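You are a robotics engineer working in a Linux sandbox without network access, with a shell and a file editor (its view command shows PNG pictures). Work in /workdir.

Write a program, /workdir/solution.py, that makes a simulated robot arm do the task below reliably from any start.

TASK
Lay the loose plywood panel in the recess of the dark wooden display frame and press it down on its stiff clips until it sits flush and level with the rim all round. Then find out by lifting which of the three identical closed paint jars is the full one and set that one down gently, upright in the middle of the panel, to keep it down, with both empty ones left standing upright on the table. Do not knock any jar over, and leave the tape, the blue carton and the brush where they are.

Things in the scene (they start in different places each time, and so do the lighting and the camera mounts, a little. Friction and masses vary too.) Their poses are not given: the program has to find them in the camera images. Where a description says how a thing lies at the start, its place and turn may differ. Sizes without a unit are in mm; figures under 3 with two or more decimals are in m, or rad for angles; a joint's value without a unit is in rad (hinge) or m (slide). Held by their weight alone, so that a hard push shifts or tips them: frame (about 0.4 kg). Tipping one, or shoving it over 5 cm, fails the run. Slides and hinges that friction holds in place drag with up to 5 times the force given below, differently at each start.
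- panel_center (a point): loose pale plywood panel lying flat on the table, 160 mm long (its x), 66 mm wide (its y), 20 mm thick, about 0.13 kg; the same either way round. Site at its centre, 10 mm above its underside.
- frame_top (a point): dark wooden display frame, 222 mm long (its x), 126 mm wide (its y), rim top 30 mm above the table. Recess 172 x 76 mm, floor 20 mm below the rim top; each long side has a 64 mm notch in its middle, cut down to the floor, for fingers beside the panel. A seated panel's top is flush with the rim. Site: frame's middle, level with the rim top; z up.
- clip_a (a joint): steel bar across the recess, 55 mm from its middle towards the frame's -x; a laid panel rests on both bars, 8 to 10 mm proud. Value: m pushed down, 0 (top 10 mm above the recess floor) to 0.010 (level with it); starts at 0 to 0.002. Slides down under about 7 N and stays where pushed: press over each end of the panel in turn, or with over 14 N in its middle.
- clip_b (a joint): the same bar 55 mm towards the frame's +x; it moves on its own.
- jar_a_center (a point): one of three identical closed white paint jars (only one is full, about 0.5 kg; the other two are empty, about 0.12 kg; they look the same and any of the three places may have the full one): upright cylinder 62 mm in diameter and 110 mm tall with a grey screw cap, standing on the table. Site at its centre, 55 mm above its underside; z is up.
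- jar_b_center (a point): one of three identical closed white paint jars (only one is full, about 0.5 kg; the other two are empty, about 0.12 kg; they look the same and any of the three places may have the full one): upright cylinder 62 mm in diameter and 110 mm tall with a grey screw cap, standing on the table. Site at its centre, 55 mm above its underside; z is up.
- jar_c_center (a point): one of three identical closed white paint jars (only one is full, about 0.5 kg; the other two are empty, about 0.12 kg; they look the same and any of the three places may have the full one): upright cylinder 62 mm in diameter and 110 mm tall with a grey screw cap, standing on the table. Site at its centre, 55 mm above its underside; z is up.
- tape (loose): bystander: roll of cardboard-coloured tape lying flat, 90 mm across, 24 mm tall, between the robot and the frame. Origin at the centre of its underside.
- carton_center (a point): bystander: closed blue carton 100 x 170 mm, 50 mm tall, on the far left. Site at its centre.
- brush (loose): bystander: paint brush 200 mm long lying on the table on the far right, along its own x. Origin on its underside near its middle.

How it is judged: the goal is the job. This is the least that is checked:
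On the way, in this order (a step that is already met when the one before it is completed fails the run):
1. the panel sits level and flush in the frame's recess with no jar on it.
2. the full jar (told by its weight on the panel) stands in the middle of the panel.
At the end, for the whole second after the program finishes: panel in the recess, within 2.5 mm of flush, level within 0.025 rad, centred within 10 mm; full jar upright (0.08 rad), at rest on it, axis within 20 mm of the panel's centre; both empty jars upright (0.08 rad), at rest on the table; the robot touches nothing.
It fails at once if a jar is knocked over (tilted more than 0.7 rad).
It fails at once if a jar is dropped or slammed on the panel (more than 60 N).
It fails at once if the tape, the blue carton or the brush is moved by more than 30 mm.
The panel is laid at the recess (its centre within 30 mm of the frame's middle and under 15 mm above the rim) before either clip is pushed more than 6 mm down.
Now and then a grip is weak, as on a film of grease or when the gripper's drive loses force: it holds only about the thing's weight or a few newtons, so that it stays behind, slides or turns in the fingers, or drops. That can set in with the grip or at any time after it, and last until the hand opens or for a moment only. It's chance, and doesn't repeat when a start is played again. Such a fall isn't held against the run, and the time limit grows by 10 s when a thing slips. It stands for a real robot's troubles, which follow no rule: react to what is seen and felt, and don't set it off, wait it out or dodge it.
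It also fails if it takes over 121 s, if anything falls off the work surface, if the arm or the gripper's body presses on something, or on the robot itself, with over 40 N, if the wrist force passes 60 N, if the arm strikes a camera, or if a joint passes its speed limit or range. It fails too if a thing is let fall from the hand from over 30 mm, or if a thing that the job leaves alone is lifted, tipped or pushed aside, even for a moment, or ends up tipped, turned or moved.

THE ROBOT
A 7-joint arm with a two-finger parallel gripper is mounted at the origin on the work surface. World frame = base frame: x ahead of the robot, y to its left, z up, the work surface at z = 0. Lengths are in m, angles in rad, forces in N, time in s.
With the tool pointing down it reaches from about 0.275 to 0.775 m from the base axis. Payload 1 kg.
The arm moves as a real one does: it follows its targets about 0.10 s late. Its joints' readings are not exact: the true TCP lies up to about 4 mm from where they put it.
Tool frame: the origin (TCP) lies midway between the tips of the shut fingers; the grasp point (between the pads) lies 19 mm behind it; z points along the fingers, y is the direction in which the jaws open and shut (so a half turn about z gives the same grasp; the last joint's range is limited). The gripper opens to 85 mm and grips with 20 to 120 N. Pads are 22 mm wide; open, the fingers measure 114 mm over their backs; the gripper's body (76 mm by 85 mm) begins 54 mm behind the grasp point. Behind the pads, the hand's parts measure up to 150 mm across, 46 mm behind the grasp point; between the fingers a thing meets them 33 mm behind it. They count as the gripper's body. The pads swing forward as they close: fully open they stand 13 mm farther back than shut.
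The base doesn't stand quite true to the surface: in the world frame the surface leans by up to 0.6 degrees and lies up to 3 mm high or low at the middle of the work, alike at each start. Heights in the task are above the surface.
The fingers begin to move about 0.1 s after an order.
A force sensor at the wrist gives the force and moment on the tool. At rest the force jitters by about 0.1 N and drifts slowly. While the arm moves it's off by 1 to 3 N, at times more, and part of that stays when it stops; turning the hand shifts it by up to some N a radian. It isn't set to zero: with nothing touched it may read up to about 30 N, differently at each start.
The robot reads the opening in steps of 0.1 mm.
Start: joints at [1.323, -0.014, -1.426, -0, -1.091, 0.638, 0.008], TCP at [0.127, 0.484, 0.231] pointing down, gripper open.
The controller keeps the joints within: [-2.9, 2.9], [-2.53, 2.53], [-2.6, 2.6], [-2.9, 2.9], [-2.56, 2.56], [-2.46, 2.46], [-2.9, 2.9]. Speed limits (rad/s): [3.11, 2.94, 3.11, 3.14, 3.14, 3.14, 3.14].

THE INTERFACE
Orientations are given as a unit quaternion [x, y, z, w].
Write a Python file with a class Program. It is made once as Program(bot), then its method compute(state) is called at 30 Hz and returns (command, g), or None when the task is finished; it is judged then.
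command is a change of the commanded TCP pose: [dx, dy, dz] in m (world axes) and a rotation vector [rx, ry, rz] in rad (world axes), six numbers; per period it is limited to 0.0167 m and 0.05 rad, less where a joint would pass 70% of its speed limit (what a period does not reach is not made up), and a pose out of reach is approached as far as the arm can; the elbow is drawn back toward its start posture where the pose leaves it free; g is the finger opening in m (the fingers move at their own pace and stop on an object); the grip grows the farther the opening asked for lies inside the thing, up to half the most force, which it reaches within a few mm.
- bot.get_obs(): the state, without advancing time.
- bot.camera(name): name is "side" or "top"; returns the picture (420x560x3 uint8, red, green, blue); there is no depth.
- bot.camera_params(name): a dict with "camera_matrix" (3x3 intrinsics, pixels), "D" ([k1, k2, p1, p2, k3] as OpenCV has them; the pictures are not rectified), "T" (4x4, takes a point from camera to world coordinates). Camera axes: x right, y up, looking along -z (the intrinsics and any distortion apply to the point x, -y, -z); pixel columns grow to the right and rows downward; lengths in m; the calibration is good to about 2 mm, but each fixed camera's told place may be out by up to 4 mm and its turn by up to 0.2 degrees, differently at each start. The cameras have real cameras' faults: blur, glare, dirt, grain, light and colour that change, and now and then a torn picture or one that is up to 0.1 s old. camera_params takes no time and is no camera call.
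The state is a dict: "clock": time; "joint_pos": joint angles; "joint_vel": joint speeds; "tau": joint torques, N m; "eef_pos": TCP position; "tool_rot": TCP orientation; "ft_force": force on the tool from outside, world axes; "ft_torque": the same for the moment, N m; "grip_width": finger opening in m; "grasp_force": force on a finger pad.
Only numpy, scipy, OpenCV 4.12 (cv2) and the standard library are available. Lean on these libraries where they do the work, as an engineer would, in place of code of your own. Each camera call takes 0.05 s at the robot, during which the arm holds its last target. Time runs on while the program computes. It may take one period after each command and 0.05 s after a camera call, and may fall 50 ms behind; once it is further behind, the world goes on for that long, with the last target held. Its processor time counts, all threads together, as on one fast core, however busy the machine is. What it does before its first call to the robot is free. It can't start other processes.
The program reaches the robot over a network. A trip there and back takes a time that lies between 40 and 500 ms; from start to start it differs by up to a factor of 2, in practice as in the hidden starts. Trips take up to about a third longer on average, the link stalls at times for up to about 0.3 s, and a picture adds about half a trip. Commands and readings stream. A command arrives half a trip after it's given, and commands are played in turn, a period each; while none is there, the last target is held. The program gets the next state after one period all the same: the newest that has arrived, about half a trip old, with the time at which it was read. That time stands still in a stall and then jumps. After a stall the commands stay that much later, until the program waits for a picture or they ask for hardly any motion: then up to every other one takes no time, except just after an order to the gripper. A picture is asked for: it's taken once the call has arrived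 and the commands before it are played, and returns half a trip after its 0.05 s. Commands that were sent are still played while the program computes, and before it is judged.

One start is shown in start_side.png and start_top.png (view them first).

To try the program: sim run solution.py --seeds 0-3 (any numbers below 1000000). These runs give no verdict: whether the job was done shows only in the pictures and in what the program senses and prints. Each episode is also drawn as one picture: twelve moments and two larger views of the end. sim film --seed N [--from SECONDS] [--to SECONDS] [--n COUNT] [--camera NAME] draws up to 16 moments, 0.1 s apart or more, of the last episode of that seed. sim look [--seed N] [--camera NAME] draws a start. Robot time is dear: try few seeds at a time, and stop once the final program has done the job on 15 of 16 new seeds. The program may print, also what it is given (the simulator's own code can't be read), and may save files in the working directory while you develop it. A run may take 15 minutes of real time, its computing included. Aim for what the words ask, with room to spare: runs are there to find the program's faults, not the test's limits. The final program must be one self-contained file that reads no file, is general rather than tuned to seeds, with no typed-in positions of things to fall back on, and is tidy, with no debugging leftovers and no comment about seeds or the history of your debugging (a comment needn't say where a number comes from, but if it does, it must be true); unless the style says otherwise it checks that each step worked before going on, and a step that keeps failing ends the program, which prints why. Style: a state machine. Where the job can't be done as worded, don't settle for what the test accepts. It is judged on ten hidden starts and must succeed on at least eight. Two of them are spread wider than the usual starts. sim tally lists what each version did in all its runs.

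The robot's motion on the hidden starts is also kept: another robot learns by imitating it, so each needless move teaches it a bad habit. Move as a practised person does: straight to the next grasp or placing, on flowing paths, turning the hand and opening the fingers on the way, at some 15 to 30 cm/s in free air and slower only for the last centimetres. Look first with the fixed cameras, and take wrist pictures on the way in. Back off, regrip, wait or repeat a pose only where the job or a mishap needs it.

View /workdir/start_side.png

View /workdir/start_top.png

```bash
cd /workdir; ls -la; sim --help; sim run --help; sim look --help; sim film --help; nproc; python3 -V
```

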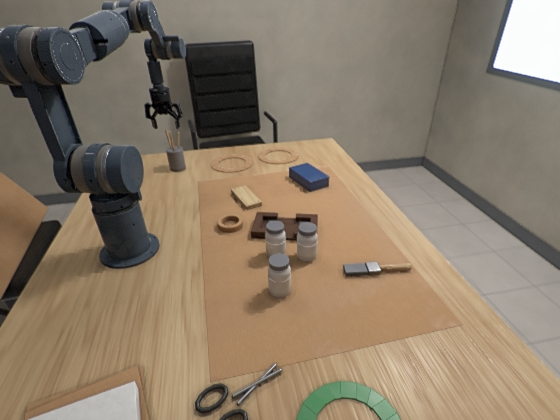

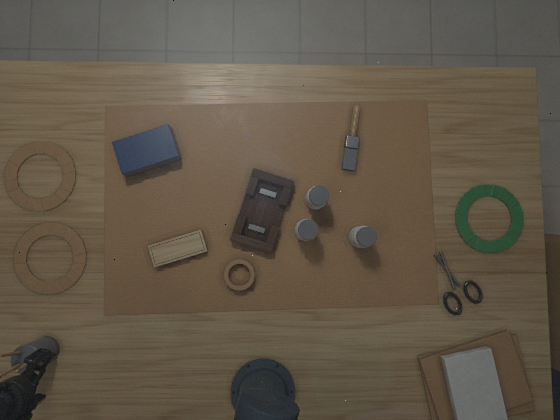

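```text
total 588
drwxr-xr-x  3 agent agent   4096 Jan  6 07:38 .
drwxr-xr-x 23 root  root    4096 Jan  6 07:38 ..
drwxr-xr-x  2 agent agent   4096 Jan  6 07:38 pics
-rw-r--r--  1 agent agent 293987 Jan  1  1970 start_side.png
-rw-r--r--  1 agent agent 294596 Jan  1  1970 start_top.png
usage: sim [-h] {run,look,film,tally} ...

positional arguments:
  {run,look,film,tally}

options:
  -h, --help            show this help message and exit
usage: sim run [-h] [--seeds SEEDS] [--film] program

positional arguments:
  program

options:
  -h, --help     show this help message and exit
  --seeds SEEDS
  --film
usage: sim look [-h] [--seed SEED] [--camera CAMERA]

options:
  -h, --help       show this help message and exit
  --seed SEED
  --camera CAMERA
usage: sim film [-h] [--seed SEED] [--from START] [--to STOP] [--n N]
                [--camera CAMERA]

options:
  -h, --help       show this help message and exit
  --seed SEED
  --from START
  --to STOP
  --n N
  --camera CAMERA
4
Python 3.13.15
```

```bash
cd /workdir; mkdir -p data; cat > probe.py <<'E'
import numpy as np, pickle, time, os
class Program:
    def __init__(s,bot):
        s.bot=bot
    def compute(s,st):
        b=s.bot
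        d={'st':st,'par':{n:b.camera_params(n) for n in('top','side')},'top':[],'side':[],'t':[]}
        for i in range(3):
            for n in('top','side'):
                d[n].append(b.camera(n)); d['t'].append(b.get_obs()['clock'])
        k=len(os.listdir('/workdir/data'))
        pickle.dump(d,open('/workdir/data/%03d.pkl'%k,'wb'))
        print(k,d['t'])
        if k==0: print(st,d['par'])
        return None
E
sim run probe.py --seeds 0-0; ls data pics; sim tally
```

```text
seed 0: ran (3.58 s)
  peaks (forces smoothed over 0.04 s; joint_speed as a share of its limit): {'wrist_N': 0.02, 'joint_speed': 0.0}
  printed:
    0 [0.275, 0.65, 1.0333, 1.4167, 1.7917, 2.175]
    {'clock': 0.0, 'joint_pos': array([ 1.32259195e+00, -1.37532011e-02, -1.42675674e+00,  6.14047120e-05,
           -1.09149141e+00,  6.38374870e-01,  7.61858157e-03]), 'joint_vel': array([-1.92754125e-03, -7.89467636e-04, -1.54364501e-03,  1.23611004e-04,
            1.20416795e-03,  2.88338788e-03,  9.80463925e-05]), 'tau': array([-1.05043222e-01, -3.54726436e+01,  2.89843882e+01, -1.10976774e+00,
            1.94279907e+00, -4.38351965e-03,  4.55037117e-03]), 'eef_pos': array([0.12640579, 0.48341766, 0.23069163]), 'tool_rot': array([ 7.91527569e-01,  6.11133127e-01, -5.21179790e-04,  3.70240077e-04]), 'ft_force': array([  3.36131604,   6.52777847, -10.93832354]), 'ft_torque': array([ 0.1663903 , -0.20505074, -0.07239769]), 'grasp_force': 0.0, 'grip_width': 0.08536500000000001} {'top': {'camera_matrix': array([[405.6325,   0.    , 279.5   ],
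           [  0.    , 405.6325, 209.5   ],
           [  0.    ,   0.    ,   1.    ]]), 'D': array([-0.,  0.,  0.,  0.,  0.]), 'T': array([[-5.91769141e-03,  9.94392257e-01, -1.05588917e-01,
             4.09844340e-01],
           [-9.99981419e-01, -6.03916210e-03, -8.30717630e-04,
            -3.85573837e-02],
           [-1.46372776e-03,  1.05582039e-01,  9.94409519e-01,
             1.19519935e+00],
           [ 0.00000000e+00,  0.00000000e+00,  0.00000000e+00,
             1.00000000e+00]])}, 'side': {'camera_matrix': array([[343.11375,   0.     , 284.51375],
           [  0.     , 342.67625, 216.36875],
           [  0.     ,   0.     ,   1.     ]]), 'D': array([-0.04974,  0.06047,  0.00043,  0.00074, -0.02034]), 'T': array([[ 0.97421495,  0.11685423, -0.19300342,  0.31389718],
           [-0.22556314,  0.5239534 , -0.82133678, -0.97286746],
           [ 0.00514812,  0.84369302,  0.53680125,  0.67321894],
           [ 0.        ,  0.        ,  0.        ,  1.        ]])}}
1 run
data:
000.pkl

pics:
version 1, probe.py: 1 runs, on seeds 0; peak wrist force 0 N, highest fall 0 mm, largest shift of a thing to be left alone 0 mm
The program as it stands hasn't run.
```

```bash
cd /workdir; sed -i 's/range(3)/range(2)/' probe.py; sim run probe.py --seeds 1-15 | grep -E '^    [0-9]'; ls data pics
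cat > v.py <<'E'
import pickle,cv2,numpy as np,glob
D=[pickle.load(open(f,'rb')) for f in sorted(glob.glob('data/*.pkl'))]
for n,sl in(('top',np.s_[70:350,70:470]),('side',np.s_[120:400,120:520])):
    ims=[d[n][0][sl][...,::-1] for d in D[:16]]
    cv2.imwrite(n+'_all.png',np.vstack([np.hstack(ims[i:i+4]) for i in range(0,16,4)]))
for d in D: print(d['par']['top']['T'][:3,3].round(3),d['par']['side']['T'][:3,3].round(3),d['par']['top']['camera_matrix'][0,0])
E
python3 v.py
```

View /workdir/top_all.png

View /workdir/side_all.png

```text
    3 [0.2917, 0.7, 1.1, 1.5167]
    1 [0.3, 0.7167, 1.1333, 1.5583]
    4 [0.2667, 0.6333, 1.0, 1.375]
    2 [0.225, 0.5333, 0.8333, 1.1417]
    6 [0.2917, 0.7167, 1.1333, 1.55]
    5 [0.3, 0.725, 1.15, 1.575]
    7 [0.3167, 0.7667, 1.2083, 1.65]
    8 [0.2417, 0.5667, 0.8917, 1.2167]
    9 [0.25, 0.5833, 0.9333, 1.275]
    10 [0.2833, 0.6917, 1.1, 1.5083]
    12 [0.3083, 0.7417, 1.1667, 1.6]
    11 [0.3333, 0.8, 1.3, 1.775]
    13 [0.2083, 0.5083, 0.8, 1.1]
    14 [0.35, 0.8417, 1.3167, 1.8167]
    15 [0.2833, 0.6833, 1.075, 1.4667]
data:
000.pkl
001.pkl
002.pkl
003.pkl
004.pkl
005.pkl
006.pkl
007.pkl
008.pkl
009.pkl
010.pkl
011.pkl
012.pkl
013.pkl
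014.pkl
015.pkl

pics:
[ 0.41  -0.039  1.195] [ 0.314 -0.973  0.673] 405.63250000000005
[ 0.404 -0.012  1.223] [ 0.31  -0.956  0.71 ] 405.63250000000005
[ 0.396 -0.041  1.22 ] [ 0.329 -0.986  0.703] 405.63250000000005
[ 0.394 -0.029  1.219] [ 0.313 -0.958  0.689] 405.63250000000005
[ 0.418 -0.028  1.222] [ 0.293 -0.951  0.673] 405.63250000000005
[ 0.432 -0.044  1.209] [ 0.315 -0.973  0.685] 405.63250000000005
[ 0.405 -0.017  1.209] [ 0.297 -0.96   0.691] 405.63250000000005
[ 0.394 -0.037  1.201] [ 0.297 -0.978  0.692] 405.63250000000005
[ 0.424 -0.019  1.213] [ 0.328 -0.97   0.711] 405.63250000000005
[ 0.403 -0.03   1.222] [ 0.327 -0.957  0.697] 405.63250000000005
[ 0.431 -0.035  1.227] [ 0.329 -0.954  0.71 ] 405.63250000000005
[ 0.413 -0.02   1.21 ] [ 0.298 -0.957  0.705] 405.63250000000005
[ 0.402 -0.036  1.228] [ 0.32  -0.975  0.714] 405.63250000000005
[ 0.429 -0.032  1.222] [ 0.302 -0.968  0.703] 405.63250000000005
[ 0.425 -0.03   1.214] [ 0.305 -0.976  0.691] 405.63250000000005
[ 0.4   -0.024  1.222] [ 0.309 -0.963  0.703] 405.63250000000005
```

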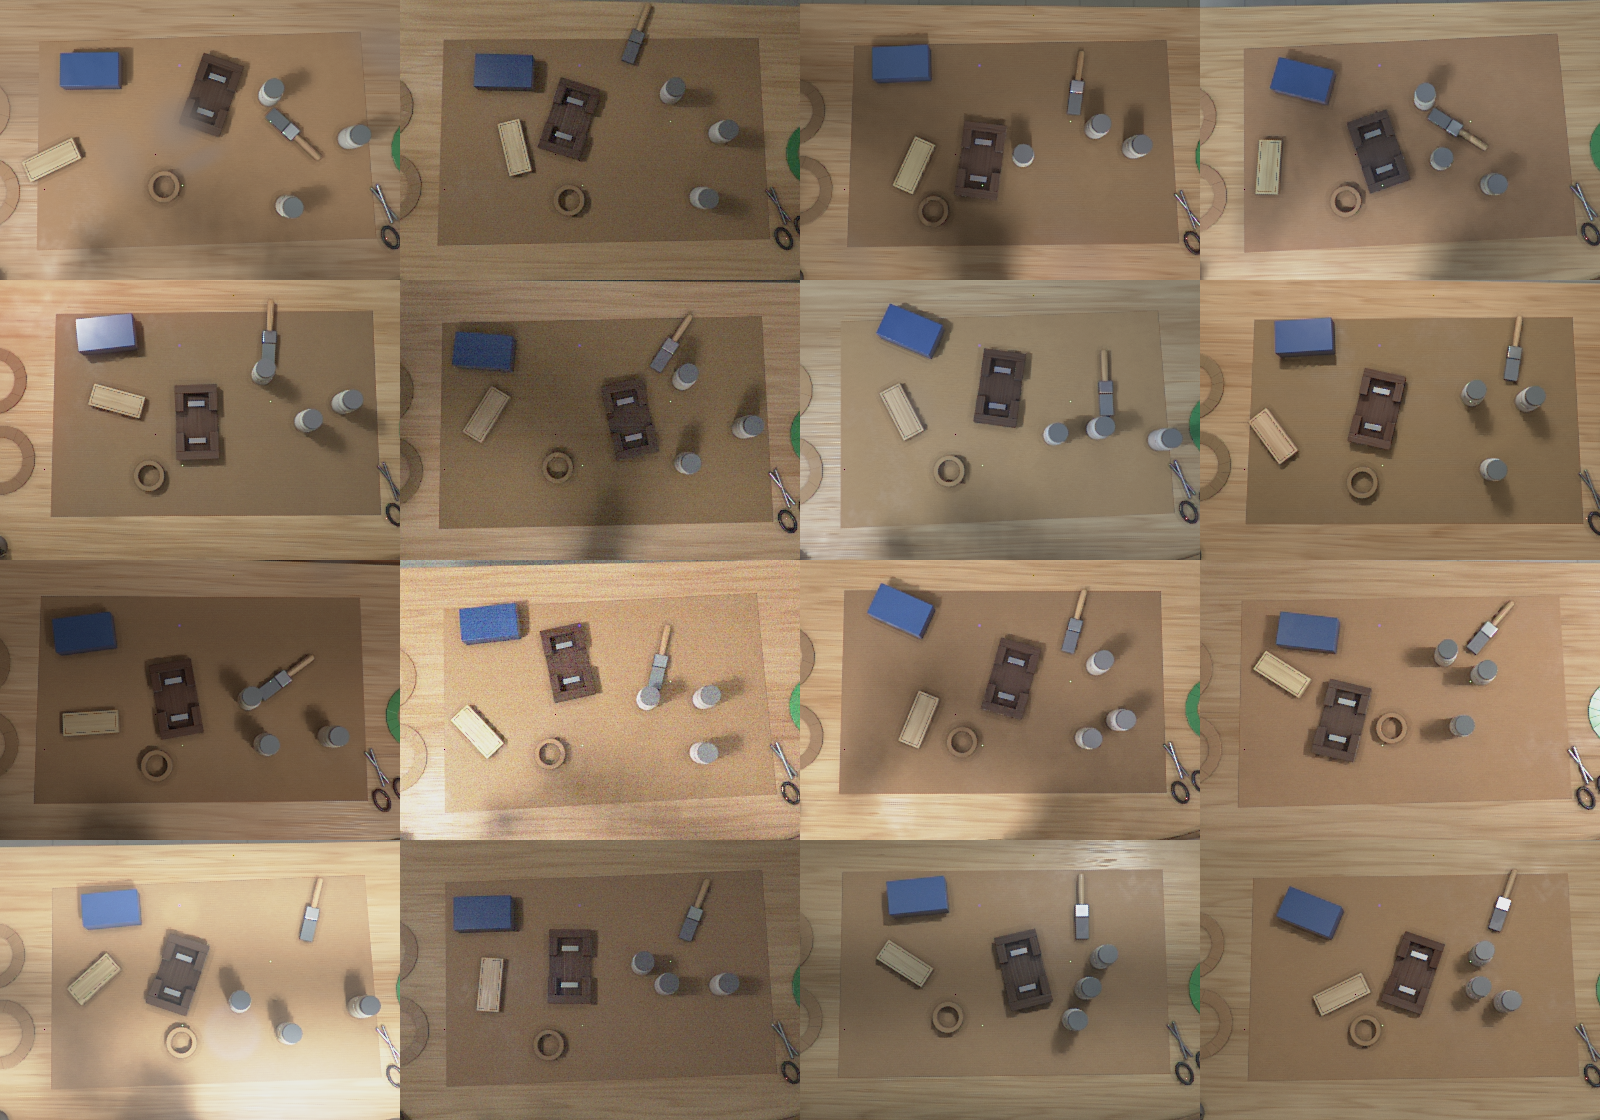

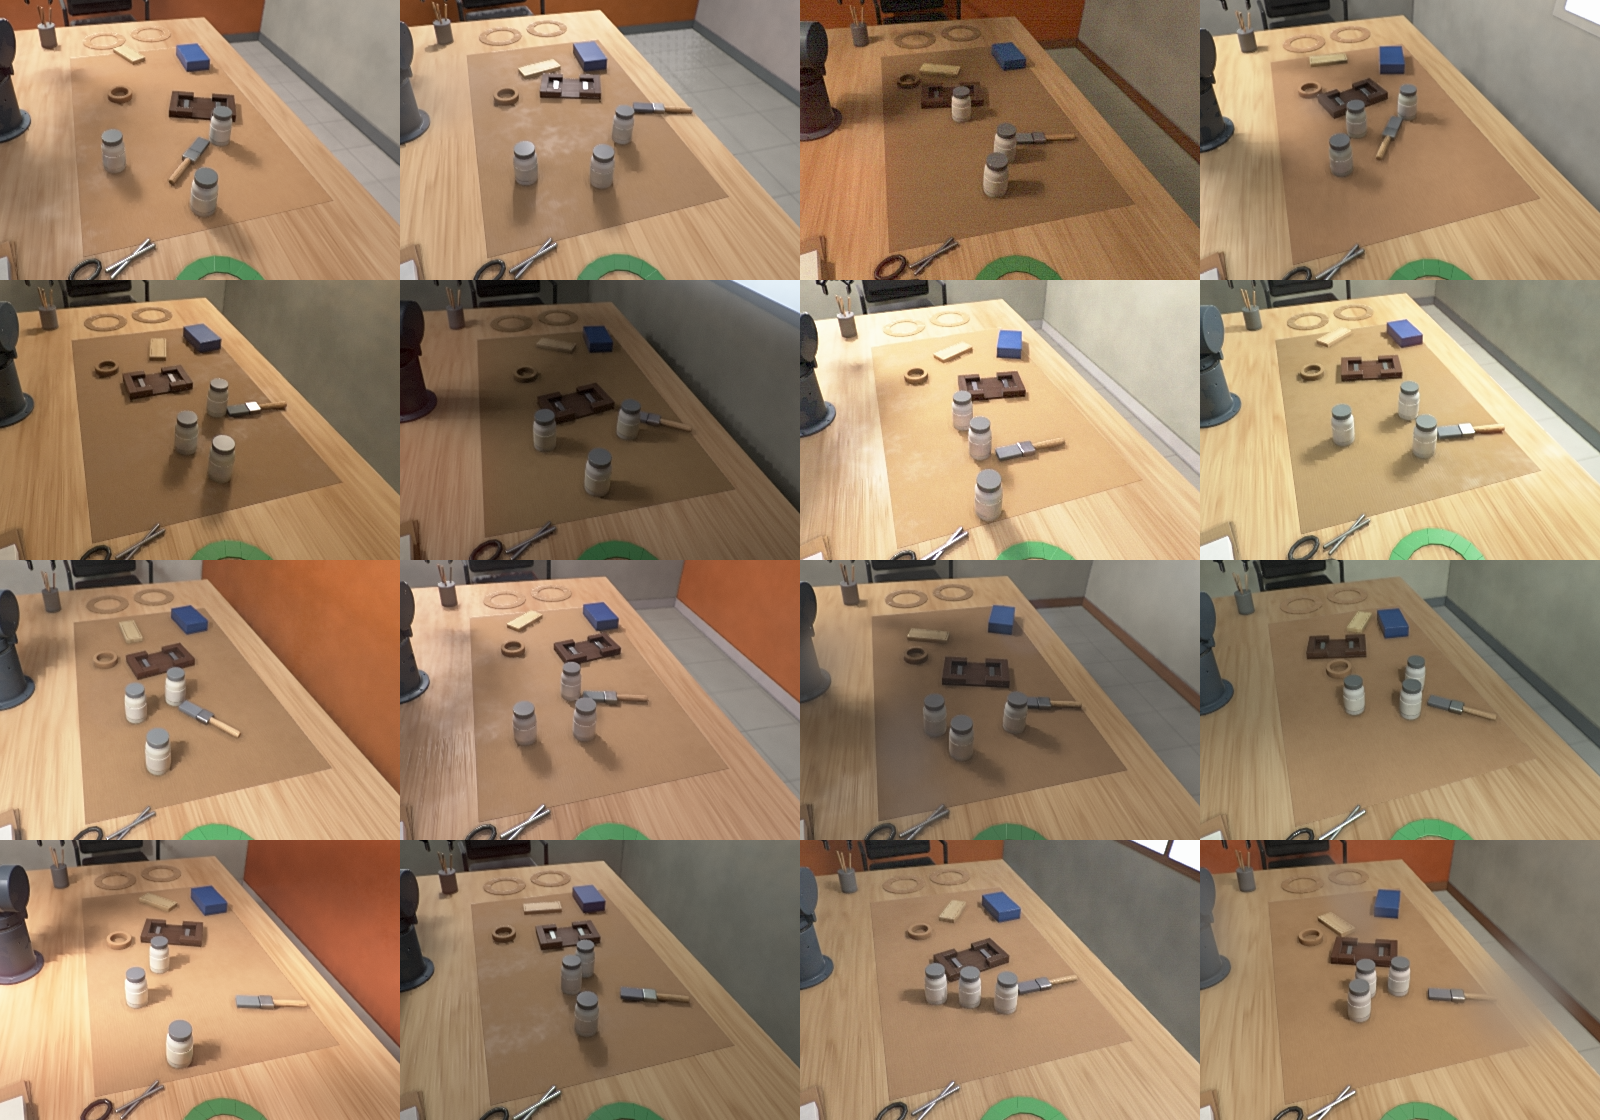

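```bash
cd /workdir; cat > v2.py <<'E'
import pickle,cv2,numpy as np,glob
D=[pickle.load(open(f,'rb')) for f in sorted(glob.glob('data/*.pkl'))]
def z(i,n,x,y,w,h,s): return cv2.resize(np.mean(D[i][n],0).astype(np.uint8)[y:y+h,x:x+w,::-1],None,fx=s,fy=s,interpolation=cv2.INTER_CUBIC)
cv2.imwrite('a.png',np.vstack([z(7,'top',100,130,320,160,5),z(6,'top',140,120,320,130,5)]))
cv2.imwrite('b.png',np.hstack([z(7,'side',210,160,160,150,5),z(6,'side',220,170,160,150,5)]))
E
python3 v2.py
```

View /workdir/a.png

View /workdir/b.png

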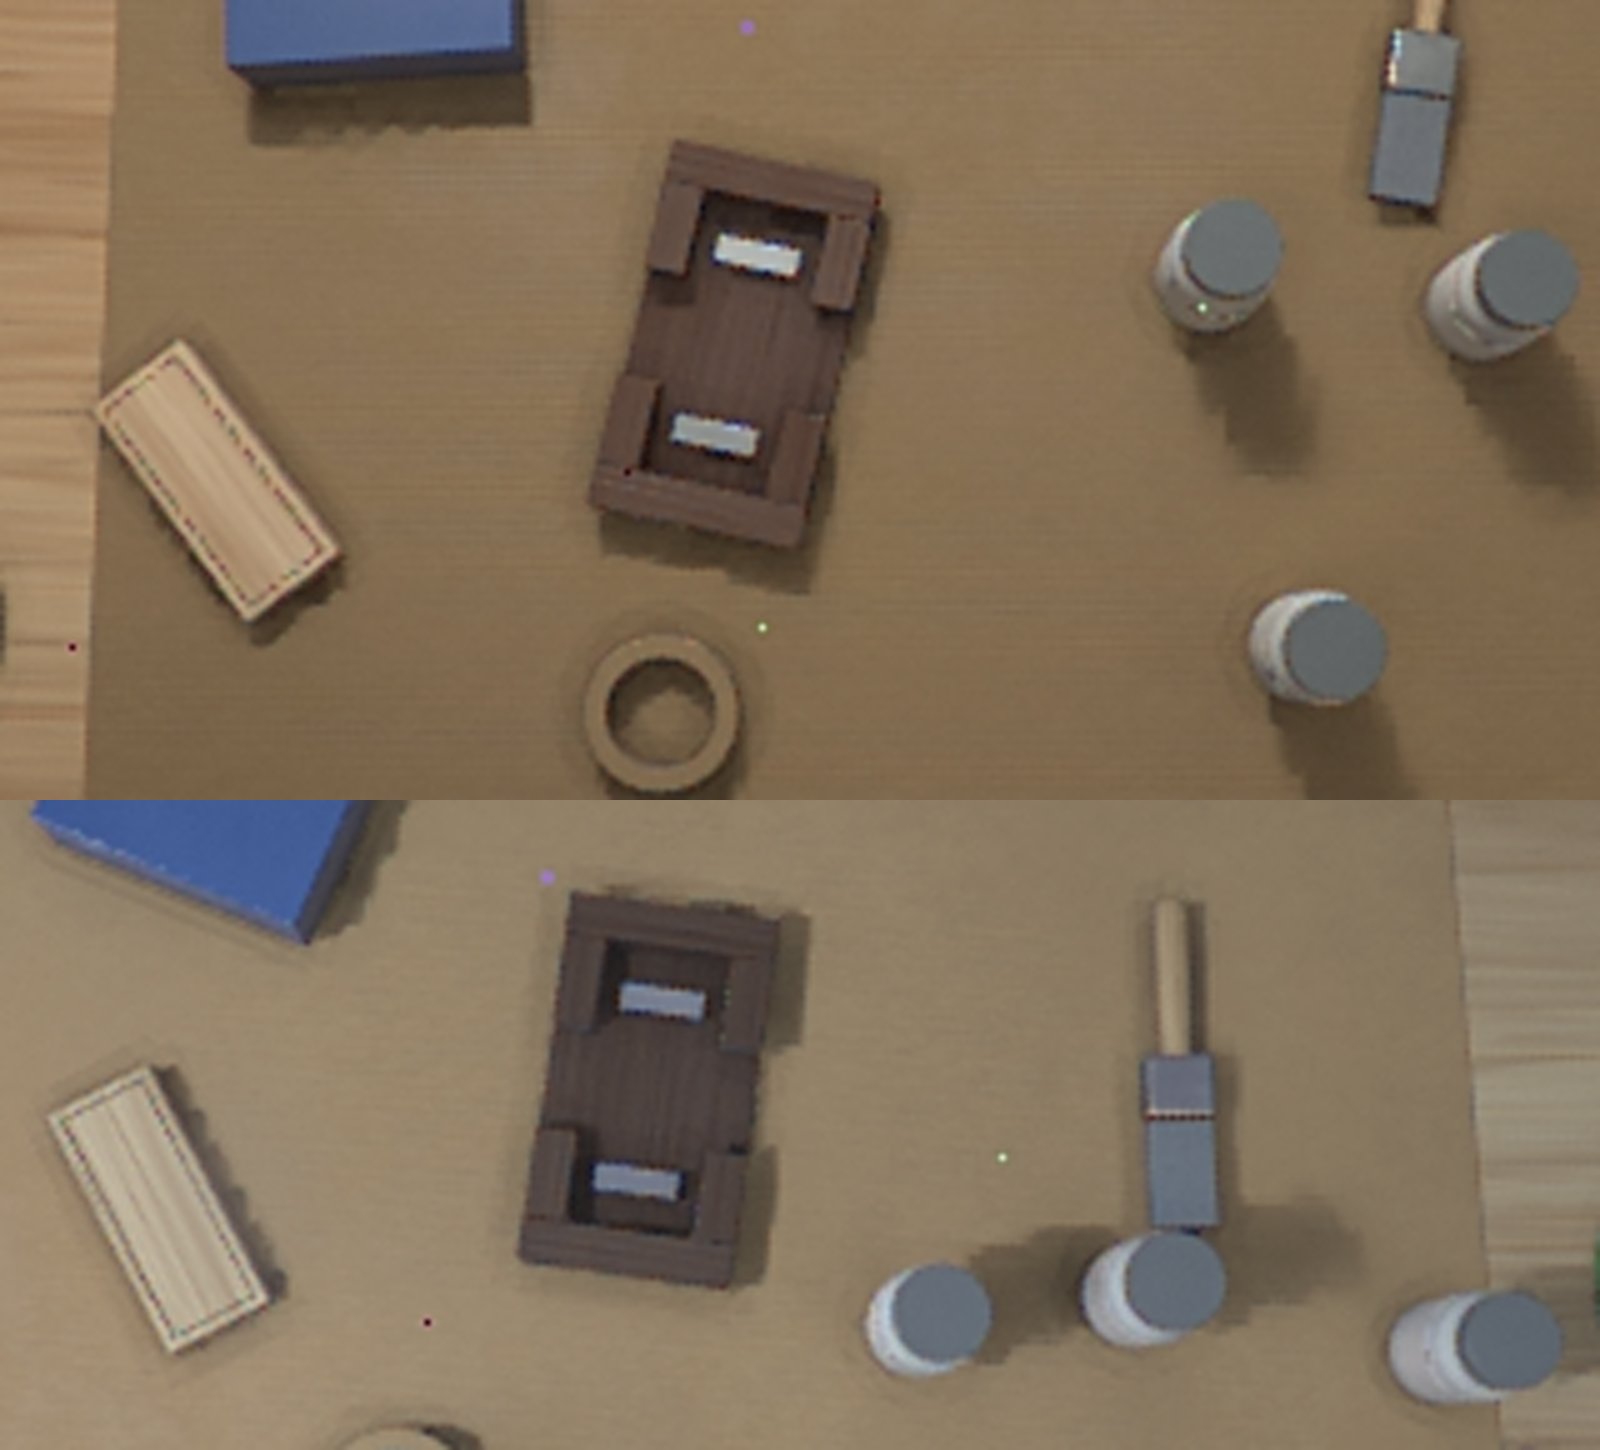

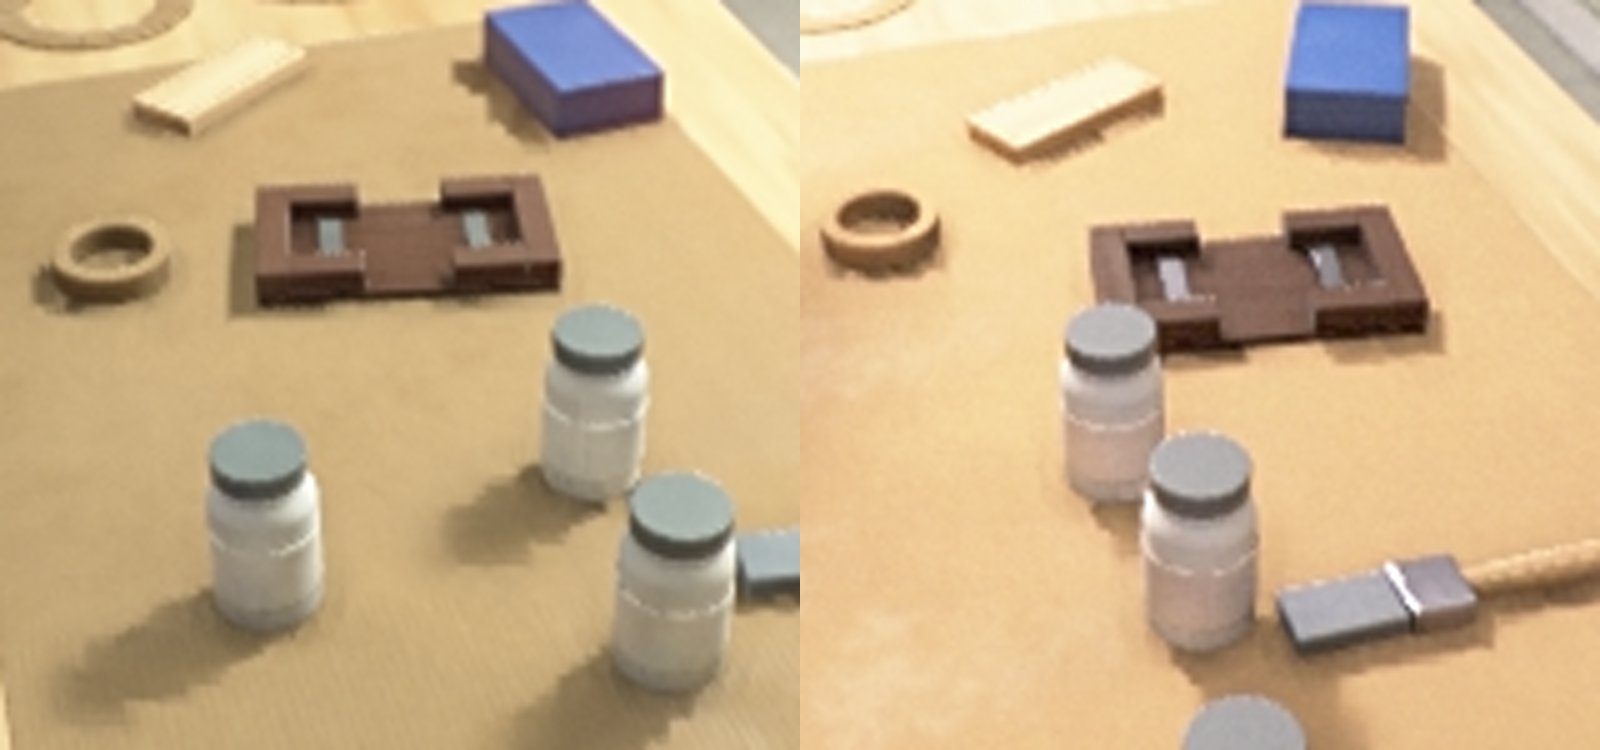

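```bash
cd /workdir; cat > v3.py <<'E'
import pickle,cv2,numpy as np,glob
D=[pickle.load(open(f,'rb')) for f in sorted(glob.glob('data/*.pkl'))]
rows=[]
for n in('top','side'):
  ims=[cv2.resize(np.clip(128+3*(d[n][0].astype(float)-d[n][1]),0,255).astype(np.uint8),None,fx=.35,fy=.35,interpolation=cv2.INTER_AREA) for d in D]
  rows+=[np.hstack(ims[:8]),np.hstack(ims[8:])]
cv2.imwrite('a.png',np.vstack(rows))
out=[]
for d in D:
    im=cv2.GaussianBlur(np.mean(d['top'],0).astype(np.float32),(0,0),.8)[70:350,70:470]+8
    l=np.log(im); b=l[...,2]-l[...,0]; g=l[...,1]-l[...,0]; L=l[...,1]
    out.append(np.clip(100+np.dstack([(b-np.median(b))*250]*3),0,255).astype(np.uint8))
cv2.imwrite('b.png',np.vstack([np.hstack(out[i:i+4]) for i in range(0,16,4)]))
E
python3 v3.py
```

View /workdir/a.png

View /workdir/b.png

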